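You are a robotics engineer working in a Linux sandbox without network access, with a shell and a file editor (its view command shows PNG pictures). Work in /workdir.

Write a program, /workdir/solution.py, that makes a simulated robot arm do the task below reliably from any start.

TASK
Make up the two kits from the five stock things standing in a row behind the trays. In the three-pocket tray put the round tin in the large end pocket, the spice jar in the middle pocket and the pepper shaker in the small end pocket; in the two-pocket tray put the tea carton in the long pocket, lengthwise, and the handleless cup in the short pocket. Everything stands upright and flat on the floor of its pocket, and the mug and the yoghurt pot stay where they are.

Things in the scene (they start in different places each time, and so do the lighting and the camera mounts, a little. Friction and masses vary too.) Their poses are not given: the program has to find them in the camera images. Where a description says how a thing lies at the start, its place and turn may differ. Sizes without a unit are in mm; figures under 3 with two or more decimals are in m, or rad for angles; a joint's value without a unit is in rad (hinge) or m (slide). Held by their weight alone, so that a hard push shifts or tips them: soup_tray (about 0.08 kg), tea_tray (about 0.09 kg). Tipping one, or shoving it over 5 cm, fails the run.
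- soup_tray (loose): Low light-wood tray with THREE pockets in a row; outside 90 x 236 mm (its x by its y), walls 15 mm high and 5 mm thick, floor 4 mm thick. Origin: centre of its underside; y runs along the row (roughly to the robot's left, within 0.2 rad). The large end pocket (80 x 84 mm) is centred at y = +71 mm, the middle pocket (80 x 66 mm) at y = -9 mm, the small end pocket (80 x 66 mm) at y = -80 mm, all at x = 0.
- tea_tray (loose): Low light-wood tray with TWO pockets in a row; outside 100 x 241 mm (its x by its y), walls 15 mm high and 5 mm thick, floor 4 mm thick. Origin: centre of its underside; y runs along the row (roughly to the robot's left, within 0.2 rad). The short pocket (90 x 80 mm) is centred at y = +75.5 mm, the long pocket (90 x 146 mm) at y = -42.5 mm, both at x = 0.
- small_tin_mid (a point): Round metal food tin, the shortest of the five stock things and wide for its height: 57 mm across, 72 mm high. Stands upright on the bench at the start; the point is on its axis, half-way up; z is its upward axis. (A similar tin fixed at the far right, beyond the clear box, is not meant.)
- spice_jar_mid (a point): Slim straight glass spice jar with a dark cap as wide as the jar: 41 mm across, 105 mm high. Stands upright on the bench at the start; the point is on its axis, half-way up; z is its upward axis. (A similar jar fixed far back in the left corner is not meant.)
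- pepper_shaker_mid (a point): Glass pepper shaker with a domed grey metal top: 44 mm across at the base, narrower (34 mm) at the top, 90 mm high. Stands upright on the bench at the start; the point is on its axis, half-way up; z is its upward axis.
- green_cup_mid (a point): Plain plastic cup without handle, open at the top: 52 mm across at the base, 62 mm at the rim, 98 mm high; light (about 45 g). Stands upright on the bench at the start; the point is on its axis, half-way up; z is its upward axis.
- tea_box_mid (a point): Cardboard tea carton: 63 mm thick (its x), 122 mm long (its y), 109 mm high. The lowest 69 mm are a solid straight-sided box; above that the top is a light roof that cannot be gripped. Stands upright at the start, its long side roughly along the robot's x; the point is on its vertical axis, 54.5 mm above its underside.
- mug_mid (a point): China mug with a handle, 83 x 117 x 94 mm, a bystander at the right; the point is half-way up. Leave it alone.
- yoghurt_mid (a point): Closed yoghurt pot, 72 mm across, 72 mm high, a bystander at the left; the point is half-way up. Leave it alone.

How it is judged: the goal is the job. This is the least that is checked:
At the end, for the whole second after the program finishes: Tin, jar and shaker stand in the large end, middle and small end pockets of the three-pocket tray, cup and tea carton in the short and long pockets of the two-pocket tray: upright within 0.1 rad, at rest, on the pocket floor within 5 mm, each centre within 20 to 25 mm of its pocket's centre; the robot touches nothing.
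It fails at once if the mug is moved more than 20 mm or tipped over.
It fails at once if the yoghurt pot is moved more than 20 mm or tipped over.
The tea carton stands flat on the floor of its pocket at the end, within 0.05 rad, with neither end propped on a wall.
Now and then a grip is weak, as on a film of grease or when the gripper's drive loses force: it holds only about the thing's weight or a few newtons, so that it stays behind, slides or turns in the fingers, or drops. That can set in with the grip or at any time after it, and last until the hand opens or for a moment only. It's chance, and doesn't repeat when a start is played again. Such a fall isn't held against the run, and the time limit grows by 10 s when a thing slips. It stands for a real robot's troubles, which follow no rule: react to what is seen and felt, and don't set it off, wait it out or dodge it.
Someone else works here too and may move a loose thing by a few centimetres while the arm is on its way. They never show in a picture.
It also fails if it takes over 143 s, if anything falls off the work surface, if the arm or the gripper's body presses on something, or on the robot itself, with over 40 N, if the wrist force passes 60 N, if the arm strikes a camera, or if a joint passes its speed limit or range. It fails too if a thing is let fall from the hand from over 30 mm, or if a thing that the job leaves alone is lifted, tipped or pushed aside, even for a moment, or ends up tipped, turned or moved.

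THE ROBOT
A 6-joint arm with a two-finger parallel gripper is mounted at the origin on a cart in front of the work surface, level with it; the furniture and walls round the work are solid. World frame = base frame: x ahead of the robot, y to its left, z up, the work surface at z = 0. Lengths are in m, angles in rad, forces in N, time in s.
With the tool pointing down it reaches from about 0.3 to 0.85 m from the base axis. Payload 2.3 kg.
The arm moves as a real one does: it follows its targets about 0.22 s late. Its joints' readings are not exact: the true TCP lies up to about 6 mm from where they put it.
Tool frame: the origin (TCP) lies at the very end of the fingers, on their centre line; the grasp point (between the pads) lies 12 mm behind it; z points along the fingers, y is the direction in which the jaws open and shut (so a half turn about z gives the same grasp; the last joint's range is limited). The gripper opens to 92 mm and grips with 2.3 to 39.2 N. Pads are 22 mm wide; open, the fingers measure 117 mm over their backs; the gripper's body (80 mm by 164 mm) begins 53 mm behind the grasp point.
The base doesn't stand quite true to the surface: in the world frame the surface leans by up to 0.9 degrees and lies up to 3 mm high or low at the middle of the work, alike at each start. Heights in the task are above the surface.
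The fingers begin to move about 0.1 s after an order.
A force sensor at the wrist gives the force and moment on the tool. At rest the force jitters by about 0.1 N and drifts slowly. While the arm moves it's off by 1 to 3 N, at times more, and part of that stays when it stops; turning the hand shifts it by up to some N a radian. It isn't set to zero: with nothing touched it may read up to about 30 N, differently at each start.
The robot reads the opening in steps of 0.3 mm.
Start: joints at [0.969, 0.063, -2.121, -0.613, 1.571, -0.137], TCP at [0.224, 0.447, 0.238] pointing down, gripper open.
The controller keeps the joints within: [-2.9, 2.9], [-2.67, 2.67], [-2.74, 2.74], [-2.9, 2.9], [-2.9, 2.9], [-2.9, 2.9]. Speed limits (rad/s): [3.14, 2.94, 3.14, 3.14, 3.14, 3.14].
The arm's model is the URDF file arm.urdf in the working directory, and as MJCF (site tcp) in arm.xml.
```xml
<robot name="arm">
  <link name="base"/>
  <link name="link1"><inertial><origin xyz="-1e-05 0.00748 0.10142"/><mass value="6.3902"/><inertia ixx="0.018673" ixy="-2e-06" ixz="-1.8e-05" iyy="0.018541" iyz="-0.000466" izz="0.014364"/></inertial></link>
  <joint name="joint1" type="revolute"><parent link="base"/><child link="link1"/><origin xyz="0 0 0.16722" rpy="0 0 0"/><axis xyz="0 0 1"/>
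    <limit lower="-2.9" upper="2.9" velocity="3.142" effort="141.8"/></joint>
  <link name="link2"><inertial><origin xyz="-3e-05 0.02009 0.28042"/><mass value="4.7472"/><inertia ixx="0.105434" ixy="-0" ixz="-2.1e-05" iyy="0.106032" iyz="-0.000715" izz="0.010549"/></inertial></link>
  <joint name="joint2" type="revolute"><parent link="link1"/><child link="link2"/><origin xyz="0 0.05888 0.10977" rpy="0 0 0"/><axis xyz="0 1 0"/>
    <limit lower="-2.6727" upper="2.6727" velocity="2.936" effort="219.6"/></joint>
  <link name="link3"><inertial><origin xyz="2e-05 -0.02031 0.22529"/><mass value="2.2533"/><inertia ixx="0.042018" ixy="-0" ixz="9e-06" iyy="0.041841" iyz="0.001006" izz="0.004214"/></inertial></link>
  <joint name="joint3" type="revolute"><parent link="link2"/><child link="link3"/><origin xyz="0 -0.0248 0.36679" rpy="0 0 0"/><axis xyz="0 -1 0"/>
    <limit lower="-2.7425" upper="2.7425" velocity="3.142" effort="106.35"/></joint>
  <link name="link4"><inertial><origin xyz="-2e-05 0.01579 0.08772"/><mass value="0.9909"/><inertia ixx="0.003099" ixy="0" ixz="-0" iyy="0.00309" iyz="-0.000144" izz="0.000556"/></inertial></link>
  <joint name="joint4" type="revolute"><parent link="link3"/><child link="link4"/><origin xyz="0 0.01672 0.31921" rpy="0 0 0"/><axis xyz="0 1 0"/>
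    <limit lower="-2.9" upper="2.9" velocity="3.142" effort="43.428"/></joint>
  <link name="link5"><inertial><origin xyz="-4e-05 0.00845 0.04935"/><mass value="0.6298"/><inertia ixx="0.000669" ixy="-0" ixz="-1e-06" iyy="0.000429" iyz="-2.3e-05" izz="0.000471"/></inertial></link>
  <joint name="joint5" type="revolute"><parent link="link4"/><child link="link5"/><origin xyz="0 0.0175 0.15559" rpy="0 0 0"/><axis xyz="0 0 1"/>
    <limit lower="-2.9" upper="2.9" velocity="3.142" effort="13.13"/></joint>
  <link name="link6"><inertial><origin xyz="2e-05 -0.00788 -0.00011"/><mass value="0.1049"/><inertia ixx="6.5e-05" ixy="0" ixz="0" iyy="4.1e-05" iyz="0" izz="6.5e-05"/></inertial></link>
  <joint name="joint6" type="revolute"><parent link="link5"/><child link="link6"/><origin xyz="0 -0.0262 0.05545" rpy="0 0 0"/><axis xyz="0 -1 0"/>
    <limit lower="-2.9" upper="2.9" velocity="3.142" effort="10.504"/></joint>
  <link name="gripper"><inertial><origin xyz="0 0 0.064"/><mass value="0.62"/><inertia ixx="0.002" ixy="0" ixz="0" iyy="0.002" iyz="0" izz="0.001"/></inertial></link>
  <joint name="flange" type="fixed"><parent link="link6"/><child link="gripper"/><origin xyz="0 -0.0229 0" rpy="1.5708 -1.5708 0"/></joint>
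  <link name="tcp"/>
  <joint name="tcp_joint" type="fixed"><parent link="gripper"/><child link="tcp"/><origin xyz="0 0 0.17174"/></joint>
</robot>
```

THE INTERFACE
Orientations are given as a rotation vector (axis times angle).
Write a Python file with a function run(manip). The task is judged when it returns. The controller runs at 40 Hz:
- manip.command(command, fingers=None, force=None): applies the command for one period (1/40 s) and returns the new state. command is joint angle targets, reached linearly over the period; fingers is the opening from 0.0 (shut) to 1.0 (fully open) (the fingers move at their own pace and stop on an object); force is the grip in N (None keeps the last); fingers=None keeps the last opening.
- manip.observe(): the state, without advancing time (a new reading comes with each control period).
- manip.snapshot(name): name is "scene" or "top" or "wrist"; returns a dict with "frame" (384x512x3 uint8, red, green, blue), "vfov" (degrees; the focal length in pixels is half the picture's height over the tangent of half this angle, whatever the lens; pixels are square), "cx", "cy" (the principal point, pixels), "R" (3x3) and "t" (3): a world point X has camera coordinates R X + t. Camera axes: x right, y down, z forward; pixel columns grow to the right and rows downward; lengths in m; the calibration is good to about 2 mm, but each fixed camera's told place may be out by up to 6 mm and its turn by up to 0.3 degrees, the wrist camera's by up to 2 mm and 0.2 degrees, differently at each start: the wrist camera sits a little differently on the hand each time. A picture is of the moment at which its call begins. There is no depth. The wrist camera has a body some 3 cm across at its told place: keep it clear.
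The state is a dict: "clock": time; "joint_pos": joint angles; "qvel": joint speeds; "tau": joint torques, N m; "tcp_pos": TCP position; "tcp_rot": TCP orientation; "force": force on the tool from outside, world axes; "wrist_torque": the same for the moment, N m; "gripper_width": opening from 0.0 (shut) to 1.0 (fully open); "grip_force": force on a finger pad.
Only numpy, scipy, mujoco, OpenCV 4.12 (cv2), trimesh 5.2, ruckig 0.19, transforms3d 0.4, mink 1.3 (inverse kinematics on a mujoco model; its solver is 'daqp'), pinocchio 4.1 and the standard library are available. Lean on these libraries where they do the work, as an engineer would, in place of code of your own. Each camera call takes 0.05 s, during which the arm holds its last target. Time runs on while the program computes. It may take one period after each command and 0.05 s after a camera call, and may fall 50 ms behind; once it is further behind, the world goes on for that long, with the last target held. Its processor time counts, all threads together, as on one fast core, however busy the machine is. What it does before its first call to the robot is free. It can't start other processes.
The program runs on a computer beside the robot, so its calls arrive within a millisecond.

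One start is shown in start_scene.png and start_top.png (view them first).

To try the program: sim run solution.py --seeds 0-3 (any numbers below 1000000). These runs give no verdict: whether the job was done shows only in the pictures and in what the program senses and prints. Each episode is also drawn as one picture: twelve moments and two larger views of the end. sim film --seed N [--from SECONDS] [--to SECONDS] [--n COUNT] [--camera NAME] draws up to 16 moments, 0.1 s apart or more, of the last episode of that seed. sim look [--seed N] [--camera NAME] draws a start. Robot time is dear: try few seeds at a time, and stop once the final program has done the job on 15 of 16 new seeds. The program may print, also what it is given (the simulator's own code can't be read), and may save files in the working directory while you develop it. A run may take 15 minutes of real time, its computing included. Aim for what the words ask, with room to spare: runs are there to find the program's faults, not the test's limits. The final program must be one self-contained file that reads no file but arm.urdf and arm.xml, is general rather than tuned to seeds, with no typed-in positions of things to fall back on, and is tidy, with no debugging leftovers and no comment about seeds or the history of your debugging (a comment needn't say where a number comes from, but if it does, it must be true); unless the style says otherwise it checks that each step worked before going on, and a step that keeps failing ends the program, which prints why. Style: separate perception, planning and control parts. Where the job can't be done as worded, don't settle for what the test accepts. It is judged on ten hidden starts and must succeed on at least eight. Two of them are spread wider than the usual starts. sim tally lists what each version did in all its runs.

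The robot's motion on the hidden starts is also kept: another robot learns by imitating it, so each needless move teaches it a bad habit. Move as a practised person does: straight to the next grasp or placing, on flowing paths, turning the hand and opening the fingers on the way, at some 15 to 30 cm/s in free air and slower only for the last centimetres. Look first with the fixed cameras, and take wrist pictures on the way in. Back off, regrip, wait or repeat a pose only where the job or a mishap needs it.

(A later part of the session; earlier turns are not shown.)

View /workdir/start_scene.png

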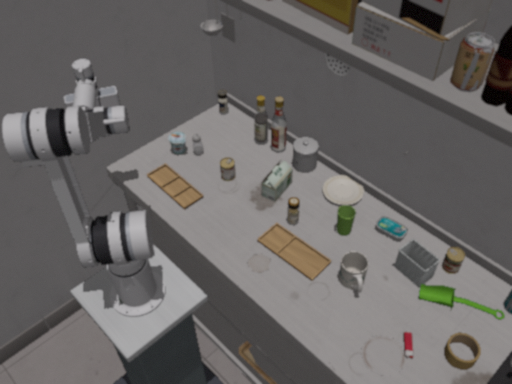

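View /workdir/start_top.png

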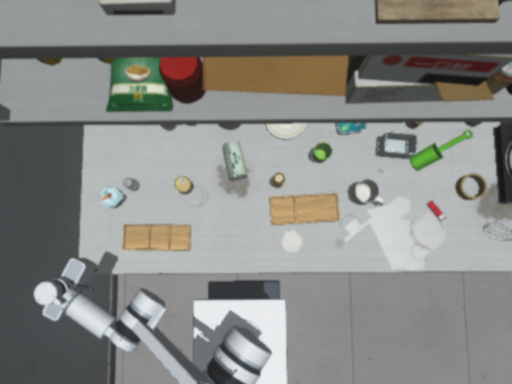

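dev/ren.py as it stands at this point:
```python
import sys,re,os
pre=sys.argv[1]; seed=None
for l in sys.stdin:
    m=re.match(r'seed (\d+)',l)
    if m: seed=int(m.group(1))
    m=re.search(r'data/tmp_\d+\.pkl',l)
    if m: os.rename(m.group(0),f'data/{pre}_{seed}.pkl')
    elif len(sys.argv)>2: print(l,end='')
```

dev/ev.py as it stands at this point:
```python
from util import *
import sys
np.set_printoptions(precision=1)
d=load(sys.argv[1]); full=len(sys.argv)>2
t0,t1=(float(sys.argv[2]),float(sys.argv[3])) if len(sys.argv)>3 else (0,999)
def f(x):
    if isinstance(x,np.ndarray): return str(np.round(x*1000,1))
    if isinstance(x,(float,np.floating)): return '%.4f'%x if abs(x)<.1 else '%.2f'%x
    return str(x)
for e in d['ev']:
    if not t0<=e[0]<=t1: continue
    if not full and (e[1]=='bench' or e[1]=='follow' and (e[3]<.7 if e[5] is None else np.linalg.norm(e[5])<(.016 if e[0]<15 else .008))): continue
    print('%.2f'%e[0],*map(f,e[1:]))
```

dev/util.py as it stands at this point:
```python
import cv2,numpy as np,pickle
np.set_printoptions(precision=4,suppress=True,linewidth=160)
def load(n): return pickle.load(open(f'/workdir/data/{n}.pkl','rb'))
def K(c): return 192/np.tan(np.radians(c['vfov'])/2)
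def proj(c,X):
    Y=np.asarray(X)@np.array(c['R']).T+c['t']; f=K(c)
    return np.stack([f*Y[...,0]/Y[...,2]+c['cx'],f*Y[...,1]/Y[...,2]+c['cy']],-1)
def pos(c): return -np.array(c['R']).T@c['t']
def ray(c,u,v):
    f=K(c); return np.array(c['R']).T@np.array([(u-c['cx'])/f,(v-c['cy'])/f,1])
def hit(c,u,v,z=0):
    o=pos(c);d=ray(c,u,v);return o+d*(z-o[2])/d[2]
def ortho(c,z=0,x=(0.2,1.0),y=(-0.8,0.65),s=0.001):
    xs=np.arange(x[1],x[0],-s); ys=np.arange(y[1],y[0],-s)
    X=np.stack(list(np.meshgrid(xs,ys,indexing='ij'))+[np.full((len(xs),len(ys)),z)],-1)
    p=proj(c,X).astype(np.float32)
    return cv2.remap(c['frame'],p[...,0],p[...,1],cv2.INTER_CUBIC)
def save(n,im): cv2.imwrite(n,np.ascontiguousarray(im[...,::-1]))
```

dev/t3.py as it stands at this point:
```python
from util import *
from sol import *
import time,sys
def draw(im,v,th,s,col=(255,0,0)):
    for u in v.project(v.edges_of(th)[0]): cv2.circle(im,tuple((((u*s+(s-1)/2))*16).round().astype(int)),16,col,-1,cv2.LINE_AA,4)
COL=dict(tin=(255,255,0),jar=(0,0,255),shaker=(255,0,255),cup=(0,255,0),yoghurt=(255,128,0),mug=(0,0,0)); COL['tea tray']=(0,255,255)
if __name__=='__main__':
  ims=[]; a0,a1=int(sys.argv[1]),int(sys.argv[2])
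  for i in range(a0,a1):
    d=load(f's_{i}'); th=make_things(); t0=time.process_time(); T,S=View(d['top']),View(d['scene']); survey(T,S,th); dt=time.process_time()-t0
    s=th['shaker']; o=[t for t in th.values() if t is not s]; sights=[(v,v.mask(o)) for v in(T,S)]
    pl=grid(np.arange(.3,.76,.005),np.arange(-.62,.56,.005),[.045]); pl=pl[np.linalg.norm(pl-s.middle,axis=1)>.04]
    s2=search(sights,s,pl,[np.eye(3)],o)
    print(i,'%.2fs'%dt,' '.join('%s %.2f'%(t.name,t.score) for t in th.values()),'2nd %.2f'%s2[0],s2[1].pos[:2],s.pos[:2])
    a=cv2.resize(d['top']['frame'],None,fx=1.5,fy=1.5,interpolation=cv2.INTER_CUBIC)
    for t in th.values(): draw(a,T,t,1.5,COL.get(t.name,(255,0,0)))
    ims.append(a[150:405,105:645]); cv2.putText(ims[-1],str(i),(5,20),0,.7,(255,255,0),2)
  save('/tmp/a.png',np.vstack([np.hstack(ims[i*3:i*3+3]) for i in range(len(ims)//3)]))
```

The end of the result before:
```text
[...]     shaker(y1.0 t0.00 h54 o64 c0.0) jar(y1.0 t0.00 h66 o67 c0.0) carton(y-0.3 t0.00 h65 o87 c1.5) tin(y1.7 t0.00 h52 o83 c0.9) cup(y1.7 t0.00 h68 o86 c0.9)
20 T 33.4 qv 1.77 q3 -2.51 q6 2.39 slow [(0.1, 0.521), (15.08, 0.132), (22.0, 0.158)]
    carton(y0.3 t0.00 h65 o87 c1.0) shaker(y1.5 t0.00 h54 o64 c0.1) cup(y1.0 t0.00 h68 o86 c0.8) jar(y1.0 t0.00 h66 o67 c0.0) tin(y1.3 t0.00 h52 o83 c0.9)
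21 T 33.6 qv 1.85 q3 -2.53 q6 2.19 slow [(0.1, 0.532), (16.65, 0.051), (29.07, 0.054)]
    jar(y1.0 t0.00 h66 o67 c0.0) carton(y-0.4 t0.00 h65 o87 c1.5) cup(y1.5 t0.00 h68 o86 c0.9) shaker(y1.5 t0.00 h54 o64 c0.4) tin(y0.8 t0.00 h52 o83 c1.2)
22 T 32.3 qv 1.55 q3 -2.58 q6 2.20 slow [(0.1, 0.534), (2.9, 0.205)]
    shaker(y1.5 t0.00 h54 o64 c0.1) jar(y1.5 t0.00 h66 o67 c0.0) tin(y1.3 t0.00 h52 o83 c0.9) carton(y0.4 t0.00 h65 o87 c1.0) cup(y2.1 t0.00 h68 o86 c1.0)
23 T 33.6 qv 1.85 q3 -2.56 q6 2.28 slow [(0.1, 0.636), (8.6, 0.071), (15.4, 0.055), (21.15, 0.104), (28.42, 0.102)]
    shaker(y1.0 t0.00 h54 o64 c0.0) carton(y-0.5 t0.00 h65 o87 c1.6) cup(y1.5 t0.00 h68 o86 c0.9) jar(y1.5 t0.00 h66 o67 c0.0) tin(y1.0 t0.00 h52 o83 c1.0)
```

```bash
cd /workdir; time sim run dev/solrec.py --seeds 0-1 | python dev/ren.py r v; cd dev; python ev.py r_0; python ev.py r_1
```

```text
seed 0: ran (22.59 s, 0.52 s of it while the program computed)
  peaks (forces smoothed over 0.04 s; joint_speed as a share of its limit): {'wrist_N': 13.94, 'joint_speed': 0.59}
  printed:
    Stopped: the shaker is not where it was.
seed 1: ran (11.7 s, 0.6 s of it while the program computed)
  peaks (forces smoothed over 0.04 s; joint_speed as a share of its limit): {'wrist_N': 12.05, 'joint_speed': 0.25}
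  printed:
    Stopped: the hand met something.
seed 0 drawn, picture: /workdir/pics/film_29_0.png
seed 1 drawn, picture: /workdir/pics/film_29_1.png
2 run
0.00 approach tin
0.00 grasp tin Grasp(point=array([0.   , 0.   , 0.052]), yaw=np.float64(-2.0539125955565396e-15), tilt=0, opening=0.083, cost=0.0) 0.55
3.64 grip tin 0.0571 14.01 [ 0.6 -0.3  1.6]
3.64 hold tin 0.74 [-0.5  0.2  4. ] 0.0205 0.0571 14.01 [520.4  97.7  35.1]
4.17 hold tin 0.72 [-0.3  0.1  3.9] 0.0171 0.0571 14.00 [519.7  97.6  42.1]
4.69 hold tin 0.72 [-0.3  0.2  3.7] 0.0186 0.0571 14.00 [507.5 120.3  87.6]
5.39 hold tin 0.85 [-0.3 -0.1  1.7] 0.0323 0.0571 13.99 [417.8 266.8  86.6]
6.37 touch tin -0.0006 [-1819.   -599.   7679.1]
6.54 approach cup
6.54 grasp cup Grasp(point=array([0.   , 0.   , 0.068]), yaw=np.float64(-0.20943951023932134), tilt=0, opening=0.086, cost=0.0) 0.0000
9.12 grip cup 0.0581 13.92 [0.3 0.2 1.2]
9.12 hold cup 1.07 [-0.7 -0.2  0.8] 0.0142 0.0581 13.92 [602.  253.8  50.6]
9.67 hold cup 1.00 [-0.6 -0.2  0.9] 0.0146 0.0581 13.99 [601.1 253.5  59.5]
10.32 hold cup 1.07 [-1.8 -0.4  4.9] 0.0066 0.0581 13.99 [552.7 224.2 103.7]
10.84 hold cup 1.03 [-0.8 -0.2  1.2] 0.0118 0.0581 13.99 [465.3 111.8 104.2]
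11.37 hold cup 1.01 [-0.8 -0.2  1.1] 0.0114 0.0581 13.99 [400.6 -19.1 104.1]
11.67 hold cup 1.06 [-1.7 -0.3  5. ] 0.0044 0.0581 13.99 [373.2 -88.9 102.4]
12.67 touch cup 0.0008 [  465.8 -1295.8  5133. ]
12.84 approach carton
12.84 grasp carton Grasp(point=array([0.   , 0.   , 0.065]), yaw=np.float64(-0.2895783783704321), tilt=0, opening=0.087, cost=np.float64(0.0)) 1.01
15.34 grip carton 0.0631 14.00 [ 0.7 -0.3  1.5]
15.34 hold carton 0.63 [-7.  -0.9 25.6] 0.0030 0.0631 14.00 [512.4 -69.4  47.7]
15.89 hold carton 0.61 [-3.4 -0.8 22.5] 0.11 0.0631 14.00 [510.7 -68.9  56.4]
16.52 hold carton 0.64 [-3.9 -0.9 20.8] 0.13 0.0631 13.99 [514.9 -88.  127.7]
17.04 hold carton 0.65 [-2.  -0.5 23.2] 0.0122 0.0631 13.99 [ 484.3 -157.4  180.4]
17.57 hold carton 0.67 [-6.3 -0.9 26.2] -0.0013 0.0631 13.99 [ 403.9 -220.1  174.6]
17.99 hold carton 0.67 [-4.   1.  20.2] -0.0217 0.0631 14.00 [ 372.1 -239.3  118.5]
18.89 touch carton 0.0002 [ 589.2 -908.4 3244.8]
19.07 approach shaker
19.07 grasp shaker Grasp(point=array([0.   , 0.   , 0.054]), yaw=np.float64(1.6755160819145534), tilt=0, opening=0.064, cost=0.0) 0.0061
21.17 follow shaker 1.00 0.45 None [ 580.9 -255.4   -7.2]
0.00 approach jar
0.00 grasp jar Grasp(point=array([0.   , 0.   , 0.066]), yaw=np.float64(1.0471975511965945), tilt=0, opening=0.067, cost=0.0) 0.0235
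2.00 follow yoghurt 1.00 0.45 None [464.6 483.1  -4.1]
3.10 grip jar 0.0405 14.07 [ 0.9 -0.4  1.5]
3.10 hold jar 0.68 [-0.9  0.1 -2.7] 0.19 0.0405 14.07 [510.9 359.   51.4]
3.70 hold jar 0.61 [-1.   0.3 -2.7] 0.19 0.0405 14.00 [509.7 359.1  57.9]
4.35 hold jar 0.68 [-2.6  0.1  0.7] 0.19 0.0405 14.00 [478.6 318.6 104.3]
4.88 hold jar 0.72 [-0.9  0.2 -2.7] 0.19 0.0405 14.00 [428.6 186.  104.7]
5.40 hold jar 0.63 [-1.   0.3 -2.6] 0.19 0.0405 14.00 [400.9  42.4 104.7]
5.92 hold jar 0.98 [ 1.3 -1.1 -5.5] 0.0291 0.0405 14.00 [ 384.3 -102.3  105.1]
6.17 hold jar 1.01 [ 1.3 -1.2 -5.2] 0.0285 0.0405 14.00 [ 379.6 -164.6  102.6]
7.15 touch jar 0.0011 [-1267.8   -69.3  5334.4]
7.33 approach tin
7.33 grasp tin Grasp(point=array([0.   , 0.   , 0.052]), yaw=np.float64(1.4660765716752333), tilt=0, opening=0.083, cost=0.0) 0.99
9.85 grip tin 0.0571 14.01 [ 0.6 -0.3  1.6]
9.85 hold tin 0.91 [-4.  -1.2 13.5] 0.0160 0.0571 14.01 [ 526.8 -111.1   35.7]

real	0m30.159s
user	0m0.037s
sys	0m0.023s
```

```bash
cd /workdir/dev; cat > shots.py <<'E'
from util import *
import sys
d=load(sys.argv[1]); t0,t1=float(sys.argv[2]),float(sys.argv[3])
S=[s for s in d['shots'] if t0<=s[2]['clock']<=t1 and s[0]=='wrist']
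if len(S)>18: S=[S[i] for i in np.linspace(0,len(S)-1,18).astype(int)]
ims=[]
for s in S:
    im=s[1]['frame'][:305].copy(); cv2.putText(im,'%.2f z%.0f w%.0f'%(s[2]['clock'],s[2]['tcp_pos'][2]*1e3,s[2]['gripper_width']*92),(5,20),0,.6,(255,0,0),2); ims.append(im)
while len(ims)%3: ims.append(ims[0]*0)
save(sys.argv[4] if len(sys.argv)>4 else '/tmp/a.png',np.vstack([np.hstack(ims[i:i+3]) for i in range(0,len(ims),3)]))
E
python shots.py r_0 14.4 23; python shots.py r_1 2 12 /tmp/b.png; python ev.py r_0 19 23; python ev.py r_1 9 12; python -c "
from util import *
np.set_printoptions(precision=2)
for l in load('r_1')['log'][-60:]: s=l[3]; print('%.2f'%s['clock'],s['tcp_pos']*1e3,s['force'],s['gripper_width']*92,s['grip_force'])"
```

View /tmp/a.png

View /tmp/b.png

```text
19.07 approach shaker
19.07 grasp shaker Grasp(point=array([0.   , 0.   , 0.054]), yaw=np.float64(1.6755160819145534), tilt=0, opening=0.064, cost=0.0) 0.0061
19.27 follow tea tray 0.47 0.91 [0.5 0.3 0. ] [ 367.8 -198.8   -6.8]
19.27 follow cup 0.47 1.08 [0.3 0.6 0. ] [ 362.  -120.5   -2.8]
19.27 follow carton 0.60 0.60 [ 0.7 -1.7  0. ] [ 371.9 -241.2   -2.8]
19.79 follow tea tray 0.70 0.96 [-0.4  0.1  0. ] [ 368.3 -198.6   -6.8]
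19.79 bench -0.0077
19.79 follow cup 0.62 1.13 [-0.2 -0.3 -0. ] [ 362.3 -120.    -2.9]
19.79 follow carton 0.79 0.64 [-6.1 -1.4  0. ] [ 372.6 -242.9   -2.9]
19.79 follow shaker 0.79 0.98 [ 0.4 -0.2  0. ] [ 581.9 -255.2   -6.9]
20.32 follow tea tray 0.65 0.98 [-0.3 -0.1  0. ] [ 367.9 -198.4   -6.9]
20.32 bench -0.0089
20.32 follow cup 0.66 1.06 [-1.4 -0.1  0. ] [ 362.2 -120.3   -3. ]
20.32 follow carton 0.87 0.80 [3.5 1.3 0. ] [ 366.5 -244.3   -3. ]
20.32 follow shaker 1.00 1.02 [-1.1 -0.1  0. ] [ 582.4 -255.3   -7. ]
20.64 follow tea tray 0.62 0.91 [-2.3  0.   0. ] [ 367.6 -198.5   -7. ]
20.64 bench -0.0099
20.64 follow carton 0.64 0.67 [-0.7  0.3  0. ] [ 370.  -242.9   -3.2]
20.64 follow shaker 0.90 0.69 [-0.4  0.  -0. ] [ 581.2 -255.4   -7.2]
21.17 follow tea tray 0.31 0.92 [-1.4  0.9  0. ] [ 365.3 -198.5   -7.2]
21.17 follow shaker 1.00 0.45 None [ 580.9 -255.4   -7.2]
9.28 follow soup tray 0.21 0.80 [-0.6 -0.4  0. ] [ 369.3 -198.3   -5.9]
9.28 follow tin 0.92 0.97 [ 0.4 -0.3  0. ] [ 526.3 -110.8   -5.9]
9.85 grip tin 0.0571 14.01 [ 0.6 -0.3  1.6]
9.85 hold tin 0.91 [-4.  -1.2 13.5] 0.0160 0.0571 14.01 [ 526.8 -111.1   35.7]
8.78 [ 476.13 -143.62  136.73] [  2.52 -11.33  -4.4 ] 83.04247440644741 0.0
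8.80 [ 480.89 -140.51  135.07] [  2.43 -11.73  -4.9 ] 83.04247440644741 0.0
8.82 [ 485.56 -137.54  133.12] [  2.45 -12.21  -5.01] 83.04247440644741 0.0
8.85 [ 490.14 -134.77  130.92] [  2.41 -11.86  -4.36] 83.04247440644741 0.0
8.93 [ 502.67 -127.36  122.12] [  1.29 -10.42  -5.42] 83.04247440644741 0.0
8.95 [ 506.16 -125.16  118.31] [  1.57 -10.58  -5.28] 83.04247440644741 0.0
8.97 [ 509.11 -123.13  114.16] [  1.61 -11.45  -5.11] 83.04247440644741 0.0
9.00 [ 511.7  -121.3   109.83] [  1.93 -11.39  -5.62] 83.04247440644741 0.0
9.03 [ 514.02 -119.69  105.42] [  1.92 -11.72  -5.53] 83.04247440644741 0.0
9.05 [ 516.08 -118.28  100.89] [  3.46 -10.81  -5.3 ] 83.04247440644741 0.0
9.07 [ 517.88 -117.07   96.25] [  1.82 -11.25  -5.26] 83.04247440644741 0.0
9.10 [ 519.4  -116.05   91.5 ] [  1.92 -11.6   -5.08] 83.04247440644741 0.0
9.12 [ 520.66 -115.2    86.68] [  1.85 -10.48  -4.13] 83.04247440644741 0.0
9.15 [ 521.67 -114.5    81.83] [  2.31 -10.83  -4.08] 83.04247440644741 0.0
9.18 [ 522.45 -113.91   77.  ] [  2.61 -10.4   -5.1 ] 83.04247440644741 0.0
9.20 [ 523.04 -113.44   72.25] [  2.93 -10.52  -4.09] 83.04247440644741 0.0
9.22 [ 523.47 -113.03   67.64] [  3.43 -10.65  -4.83] 83.04247440644741 0.0
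9.25 [ 523.74 -112.7    63.21] [  2.7  -10.64  -4.63] 83.04247440644741 0.0
9.28 [ 523.91 -112.42   59.03] [  1.91 -10.3   -5.25] 83.04247440644741 0.0
9.35 [ 524.02 -111.82   48.38] [  1.55 -11.5   -5.21] 83.04247440644741 0.0
9.38 [ 524.02 -111.68   45.56] [  1.35 -11.82  -5.65] 83.04247440644741 0.0
9.40 [ 524.   -111.58   43.14] [  1.47 -10.53  -6.24] 83.04247440644741 0.0
9.43 [ 524.04 -111.52   41.15] [  1.77 -10.78  -5.68] 83.04247440644741 0.0
9.45 [ 524.16 -111.48   39.61] [  1.74 -10.67  -5.46] 83.04247440644741 0.0
9.47 [ 524.38 -111.45   38.48] [  1.87 -11.12  -5.55] 83.04247440644741 0.0
9.50 [ 524.66 -111.43   37.68] [  2.01 -11.04  -5.5 ] 83.04247440644741 0.0
9.53 [ 524.96 -111.42   37.16] [  1.69 -10.79  -5.24] 83.04247440644741 0.0
9.55 [ 525.29 -111.42   36.85] [  2.14 -10.43  -4.87] 83.04247440644741 0.0
9.57 [ 525.62 -111.41   36.69] [  2.1  -10.36  -4.53] 83.04247440644741 0.0
9.60 [ 525.92 -111.41   36.62] [  1.92 -10.46  -4.69] 83.04247440644741 0.0
9.62 [ 526.19 -111.4    36.61] [  1.95 -10.98  -4.46] 82.0044434763668 0.0
9.65 [ 526.41 -111.38   36.6 ] [  2.1  -11.02  -4.69] 80.18788934872578 0.0
9.68 [ 526.58 -111.37   36.57] [  2.29 -10.79  -4.85] 77.59281202352429 0.0
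9.70 [ 526.7  -111.33   36.51] [  2.2  -10.79  -4.54] 74.9977346983228 0.0
9.72 [ 526.77 -111.29   36.41] [  2.19 -10.93  -4.72] 71.88364190808103 0.0
9.75 [ 526.79 -111.25   36.27] [  1.95 -10.73  -4.34] 68.76954911783926 0.0
9.78 [ 526.78 -111.19   36.1 ] [  1.62 -10.88  -4.41] 65.65545632759748 0.0
9.80 [ 526.75 -111.15   35.91] [  1.59 -11.1   -4.29] 62.281855804835544 0.0
9.82 [ 526.77 -111.12   35.78] [  2.31 -10.88  -3.59] 59.167763014593774 0.4111513216048479
9.85 [ 526.81 -111.12   35.69] [ -0.64 -10.43   0.55] 57.09170115443259 14.01420995593071
9.93 [ 527.08 -111.19   35.68] [ -0.85 -10.33   2.45] 57.09170115443259 14.01194304227829
9.95 [ 527.14 -111.21   35.68] [ -0.88 -10.43   2.38] 57.09170115443259 14.015397727489471
9.97 [ 527.17 -111.21   35.69] [ -0.78 -10.42   2.19] 57.09170115443259 14.016830027103424
10.00 [ 527.19 -111.22   35.68] [ -0.72 -10.47   2.18] 57.09170115443259 14.016955196857452
10.03 [ 527.2  -111.22   35.68] [ -0.78 -10.53   2.04] 57.09170115443259 14.017275273799896
10.05 [ 527.2  -111.22   35.68] [ -0.79 -10.41   2.16] 57.09170115443259 14.01712417602539
10.07 [ 527.2  -111.22   35.68] [ -0.74 -10.57   2.11] 57.09170115443259 14.017197489738464
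10.10 [ 527.2  -111.21   35.68] [ -0.85 -10.47   1.99] 57.09170115443259 14.01709958910942
10.12 [ 527.2  -111.22   35.68] [ -0.58 -10.52   1.83] 57.09170115443259 14.015195220708847
10.15 [ 527.18 -111.21   35.7 ] [  0.51 -10.92  -1.8 ] 57.09170115443259 14.00956079363823
10.18 [ 527.12 -111.19   35.74] [  2.27 -11.07  -5.37] 57.09170115443259 13.994203805923462
10.20 [ 526.9  -111.11   35.72] [  2.22 -10.94  -5.63] 57.09170115443259 13.99125024676323
10.22 [ 526.62 -111.     35.8 ] [  1.89 -11.18  -6.93] 57.09170115443259 13.993844389915466
10.25 [ 526.37 -110.92   36.11] [  1.88 -11.05  -6.89] 57.09170115443259 13.993724584579468
10.28 [ 526.22 -110.87   36.75] [  2.01 -11.67  -6.91] 57.09170115443259 13.993533700704575
10.30 [ 526.18 -110.86   37.77] [  2.91 -11.49  -7.09] 57.09170115443259 13.993880599737167
10.32 [ 526.19 -110.86   39.12] [  2.47 -11.67  -6.56] 57.09170115443259 13.993353992700577
10.35 [ 526.24 -110.88   40.78] [  2.36 -11.47  -6.59] 57.09170115443259 13.993610143661499
10.38 [ 526.34 -110.91   42.7 ] [  2.38 -11.16  -6.69] 57.09170115443259 13.993829190731049
10.40 [ 526.5  -110.97   44.8 ] [  2.32 -11.08  -7.02] 57.09170115443259 13.994737565517426
```

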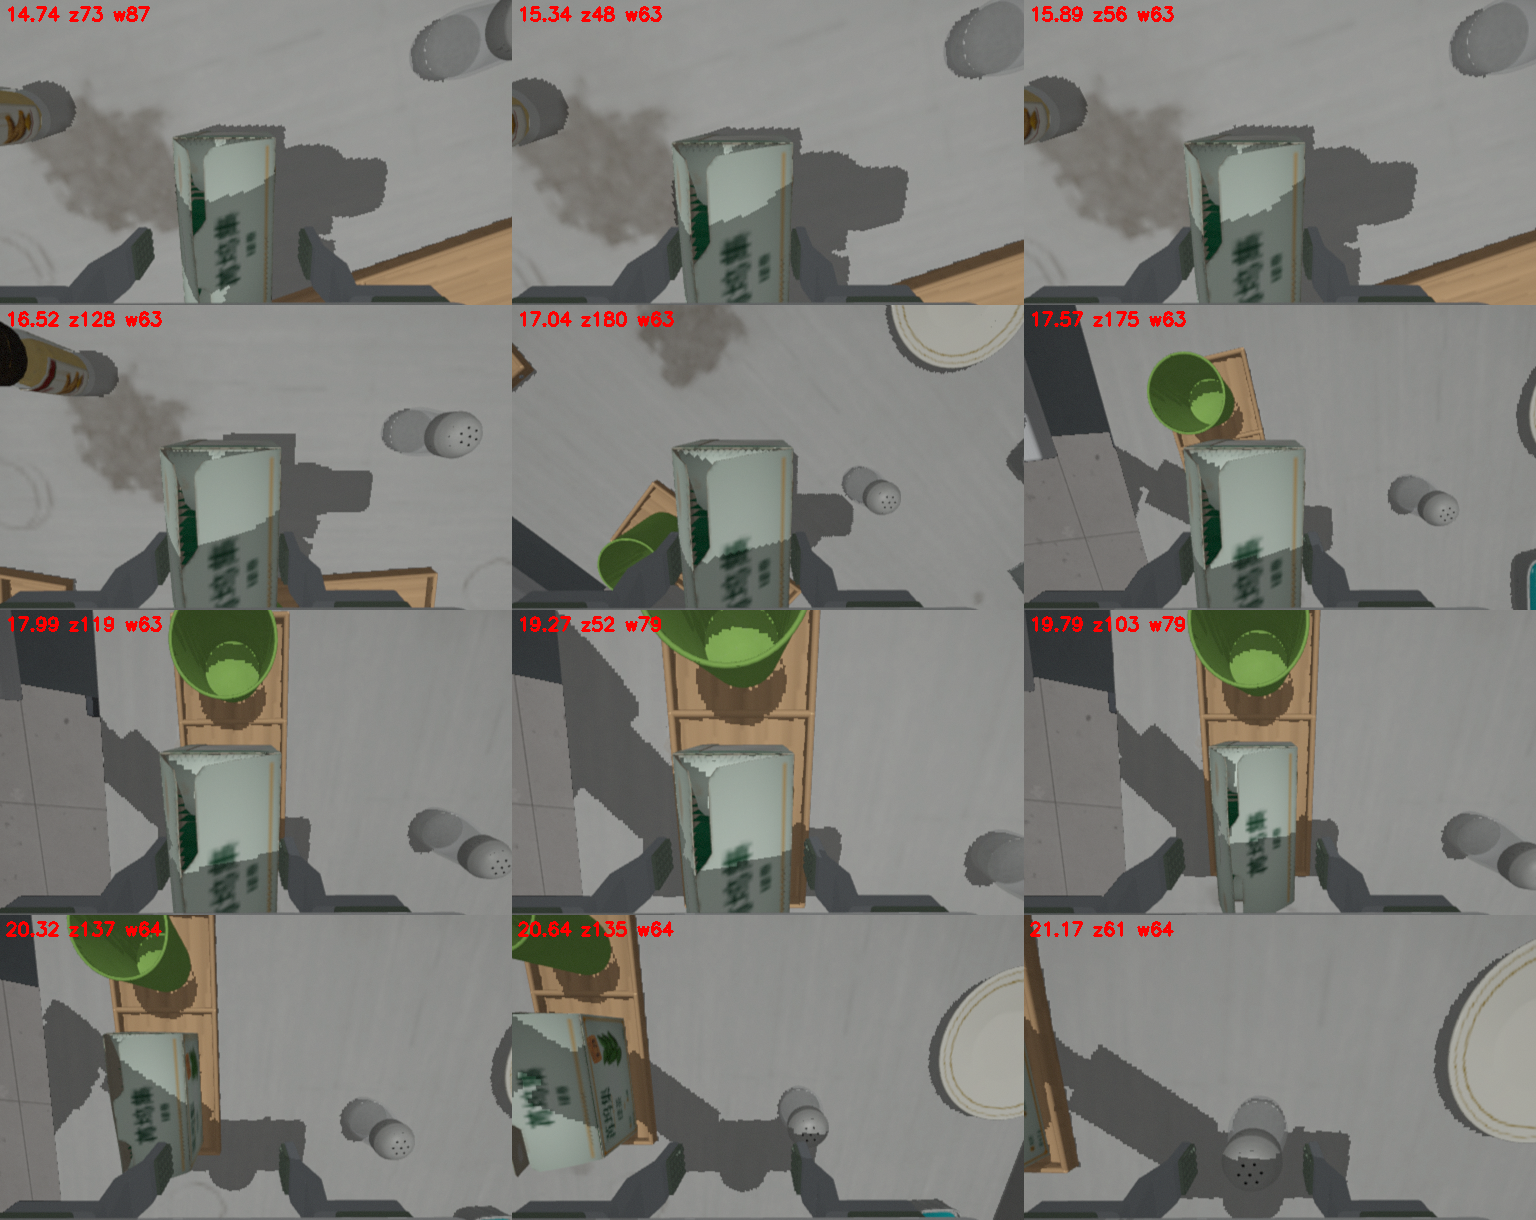

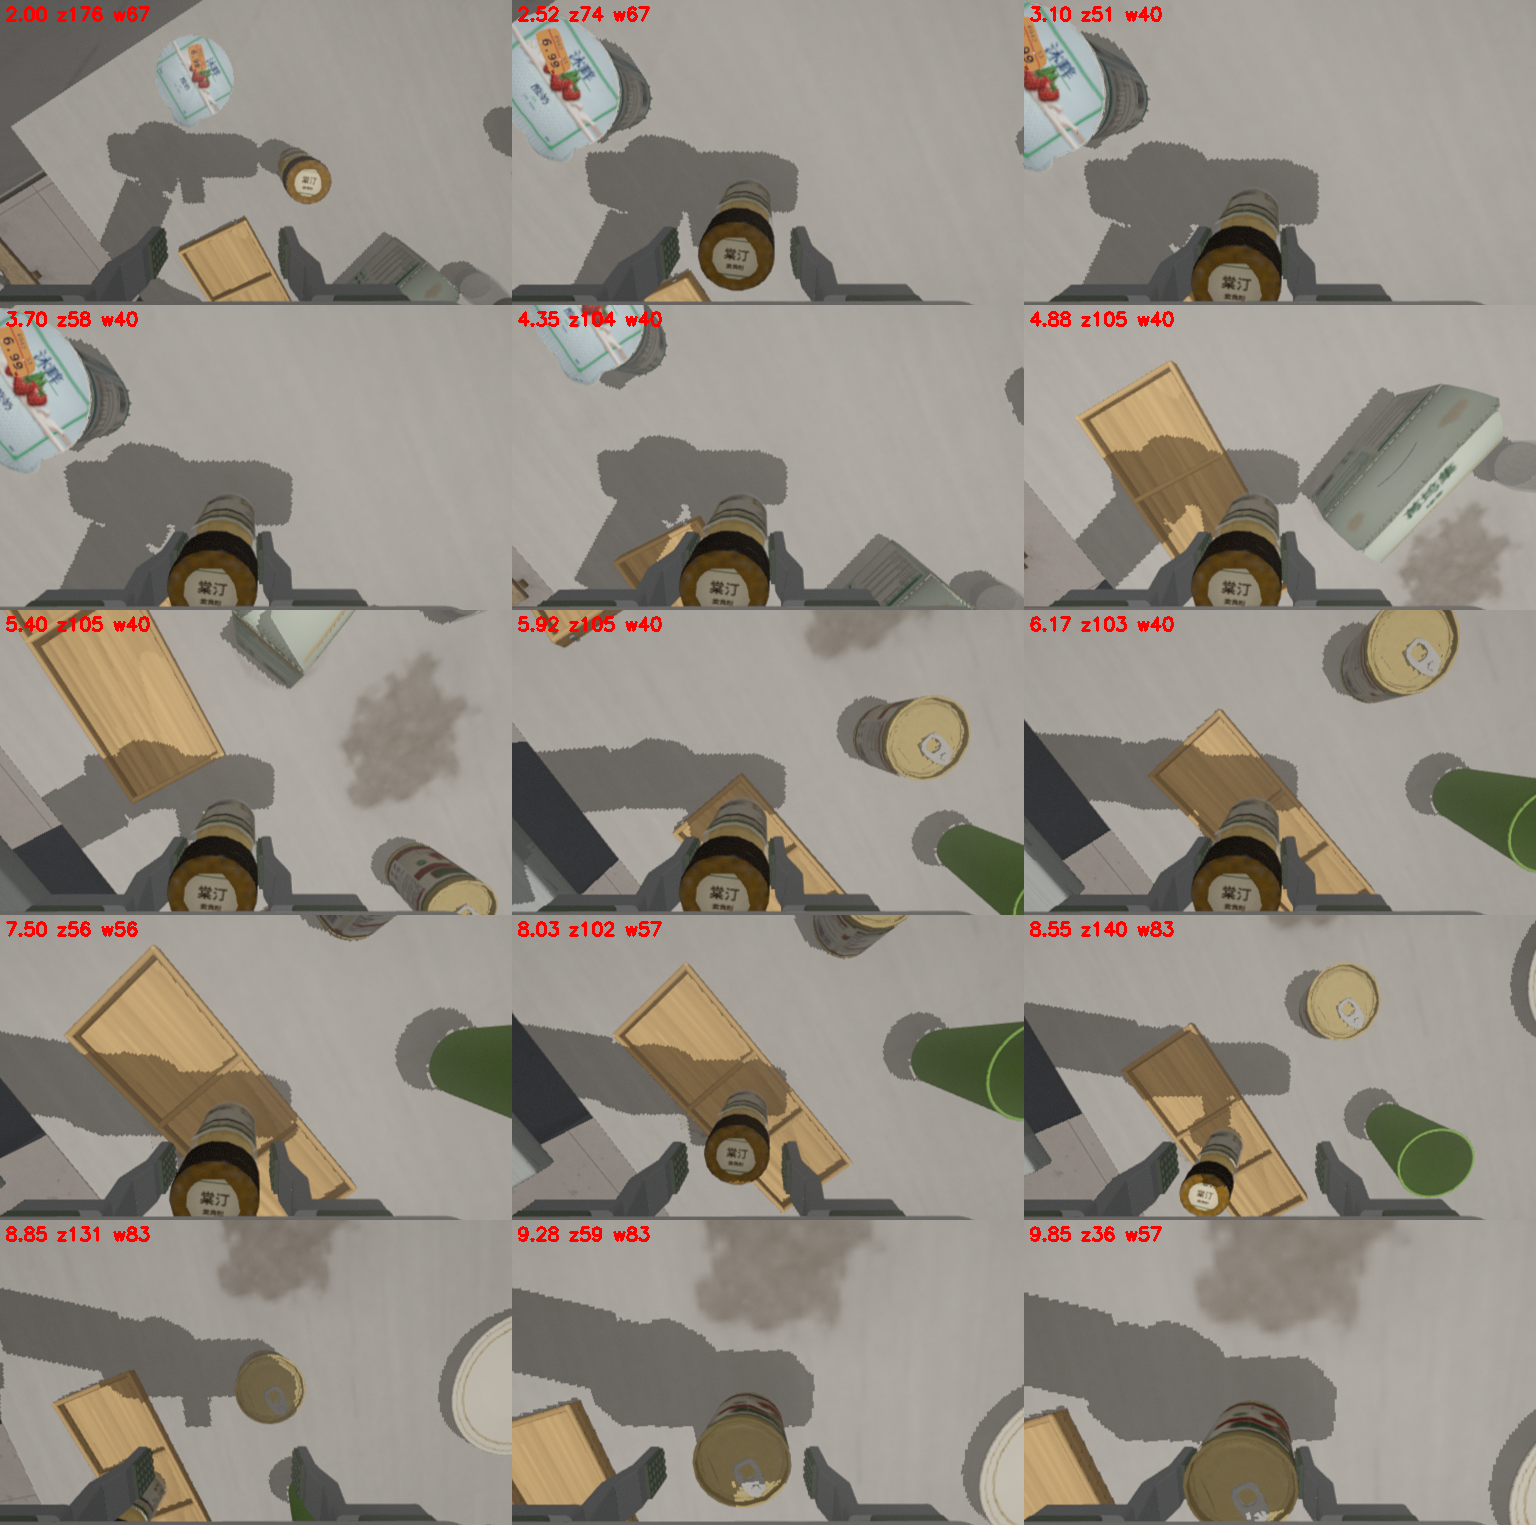

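```bash
cd /workdir/dev; cat > t6.py <<'E'
from t3 import *
th=make_things()
def wv(s): return wrist_view(s[1],s[2]['tcp_pos'],Rotation.from_rotvec(s[2]['tcp_rot']).as_matrix(),s[2]['gripper_width']*.092)
ims=[]
for run,name,ts in [('r_0','carton',[13.6,14.1,14.74,15.34]),('r_1','jar',[2.0,2.52,3.1,1.5]),('r_1','tin',[8.55,9.28,9.85]),('r_0','shaker',[21.17])]:
    d=load(run); t=th[name]; survey(View(d['shots'][0][1]),View(d['shots'][1][1]),th)
    g=[e for e in d['ev'] if e[1]=='follow' and e[2]==name and e[0]<=max(ts)+.01 and e[5] is not None][-1]; t.pos=g[6]+g[5]; t.pos[2]=-.005
    for T in ts:
        s=min(d['shots'][2:],key=lambda s:abs(s[2]['clock']-T)); v=wv(s)
        if name=='carton' and T==ts[0]:
            s2=min(d['shots'],key=lambda s:abs(s[2]['clock']-15.34)); R=Rotation.from_rotvec(s2[2]['tcp_rot']).as_matrix(); t.rot=about_z(heading_of(R[:,1])); t.pos=t.pos-R[:,1]*((t.pos-s2[2]['tcp_pos'])@R[:,1])
        im=cv2.resize(s[1]['frame'],None,fx=3,fy=3,interpolation=cv2.INTER_CUBIC); im=np.clip(im*1.4,0,255).astype(np.uint8)
        U=v.project(v.edges_of(t)[0])*6+1
        for u in U: cv2.circle(im,tuple(u.round().astype(int)),2,(255,0,0),-1)
        c=np.clip((U.min(0)+U.max(0))/2,250,[1280,680]); ims.append(cv2.getRectSubPix(im,(500,500),tuple(c)))
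save('/tmp/a.png',np.vstack([np.hstack(ims[i:i+4]) for i in range(0,12,4)]))
E
python t6.py
```

View /tmp/a.png

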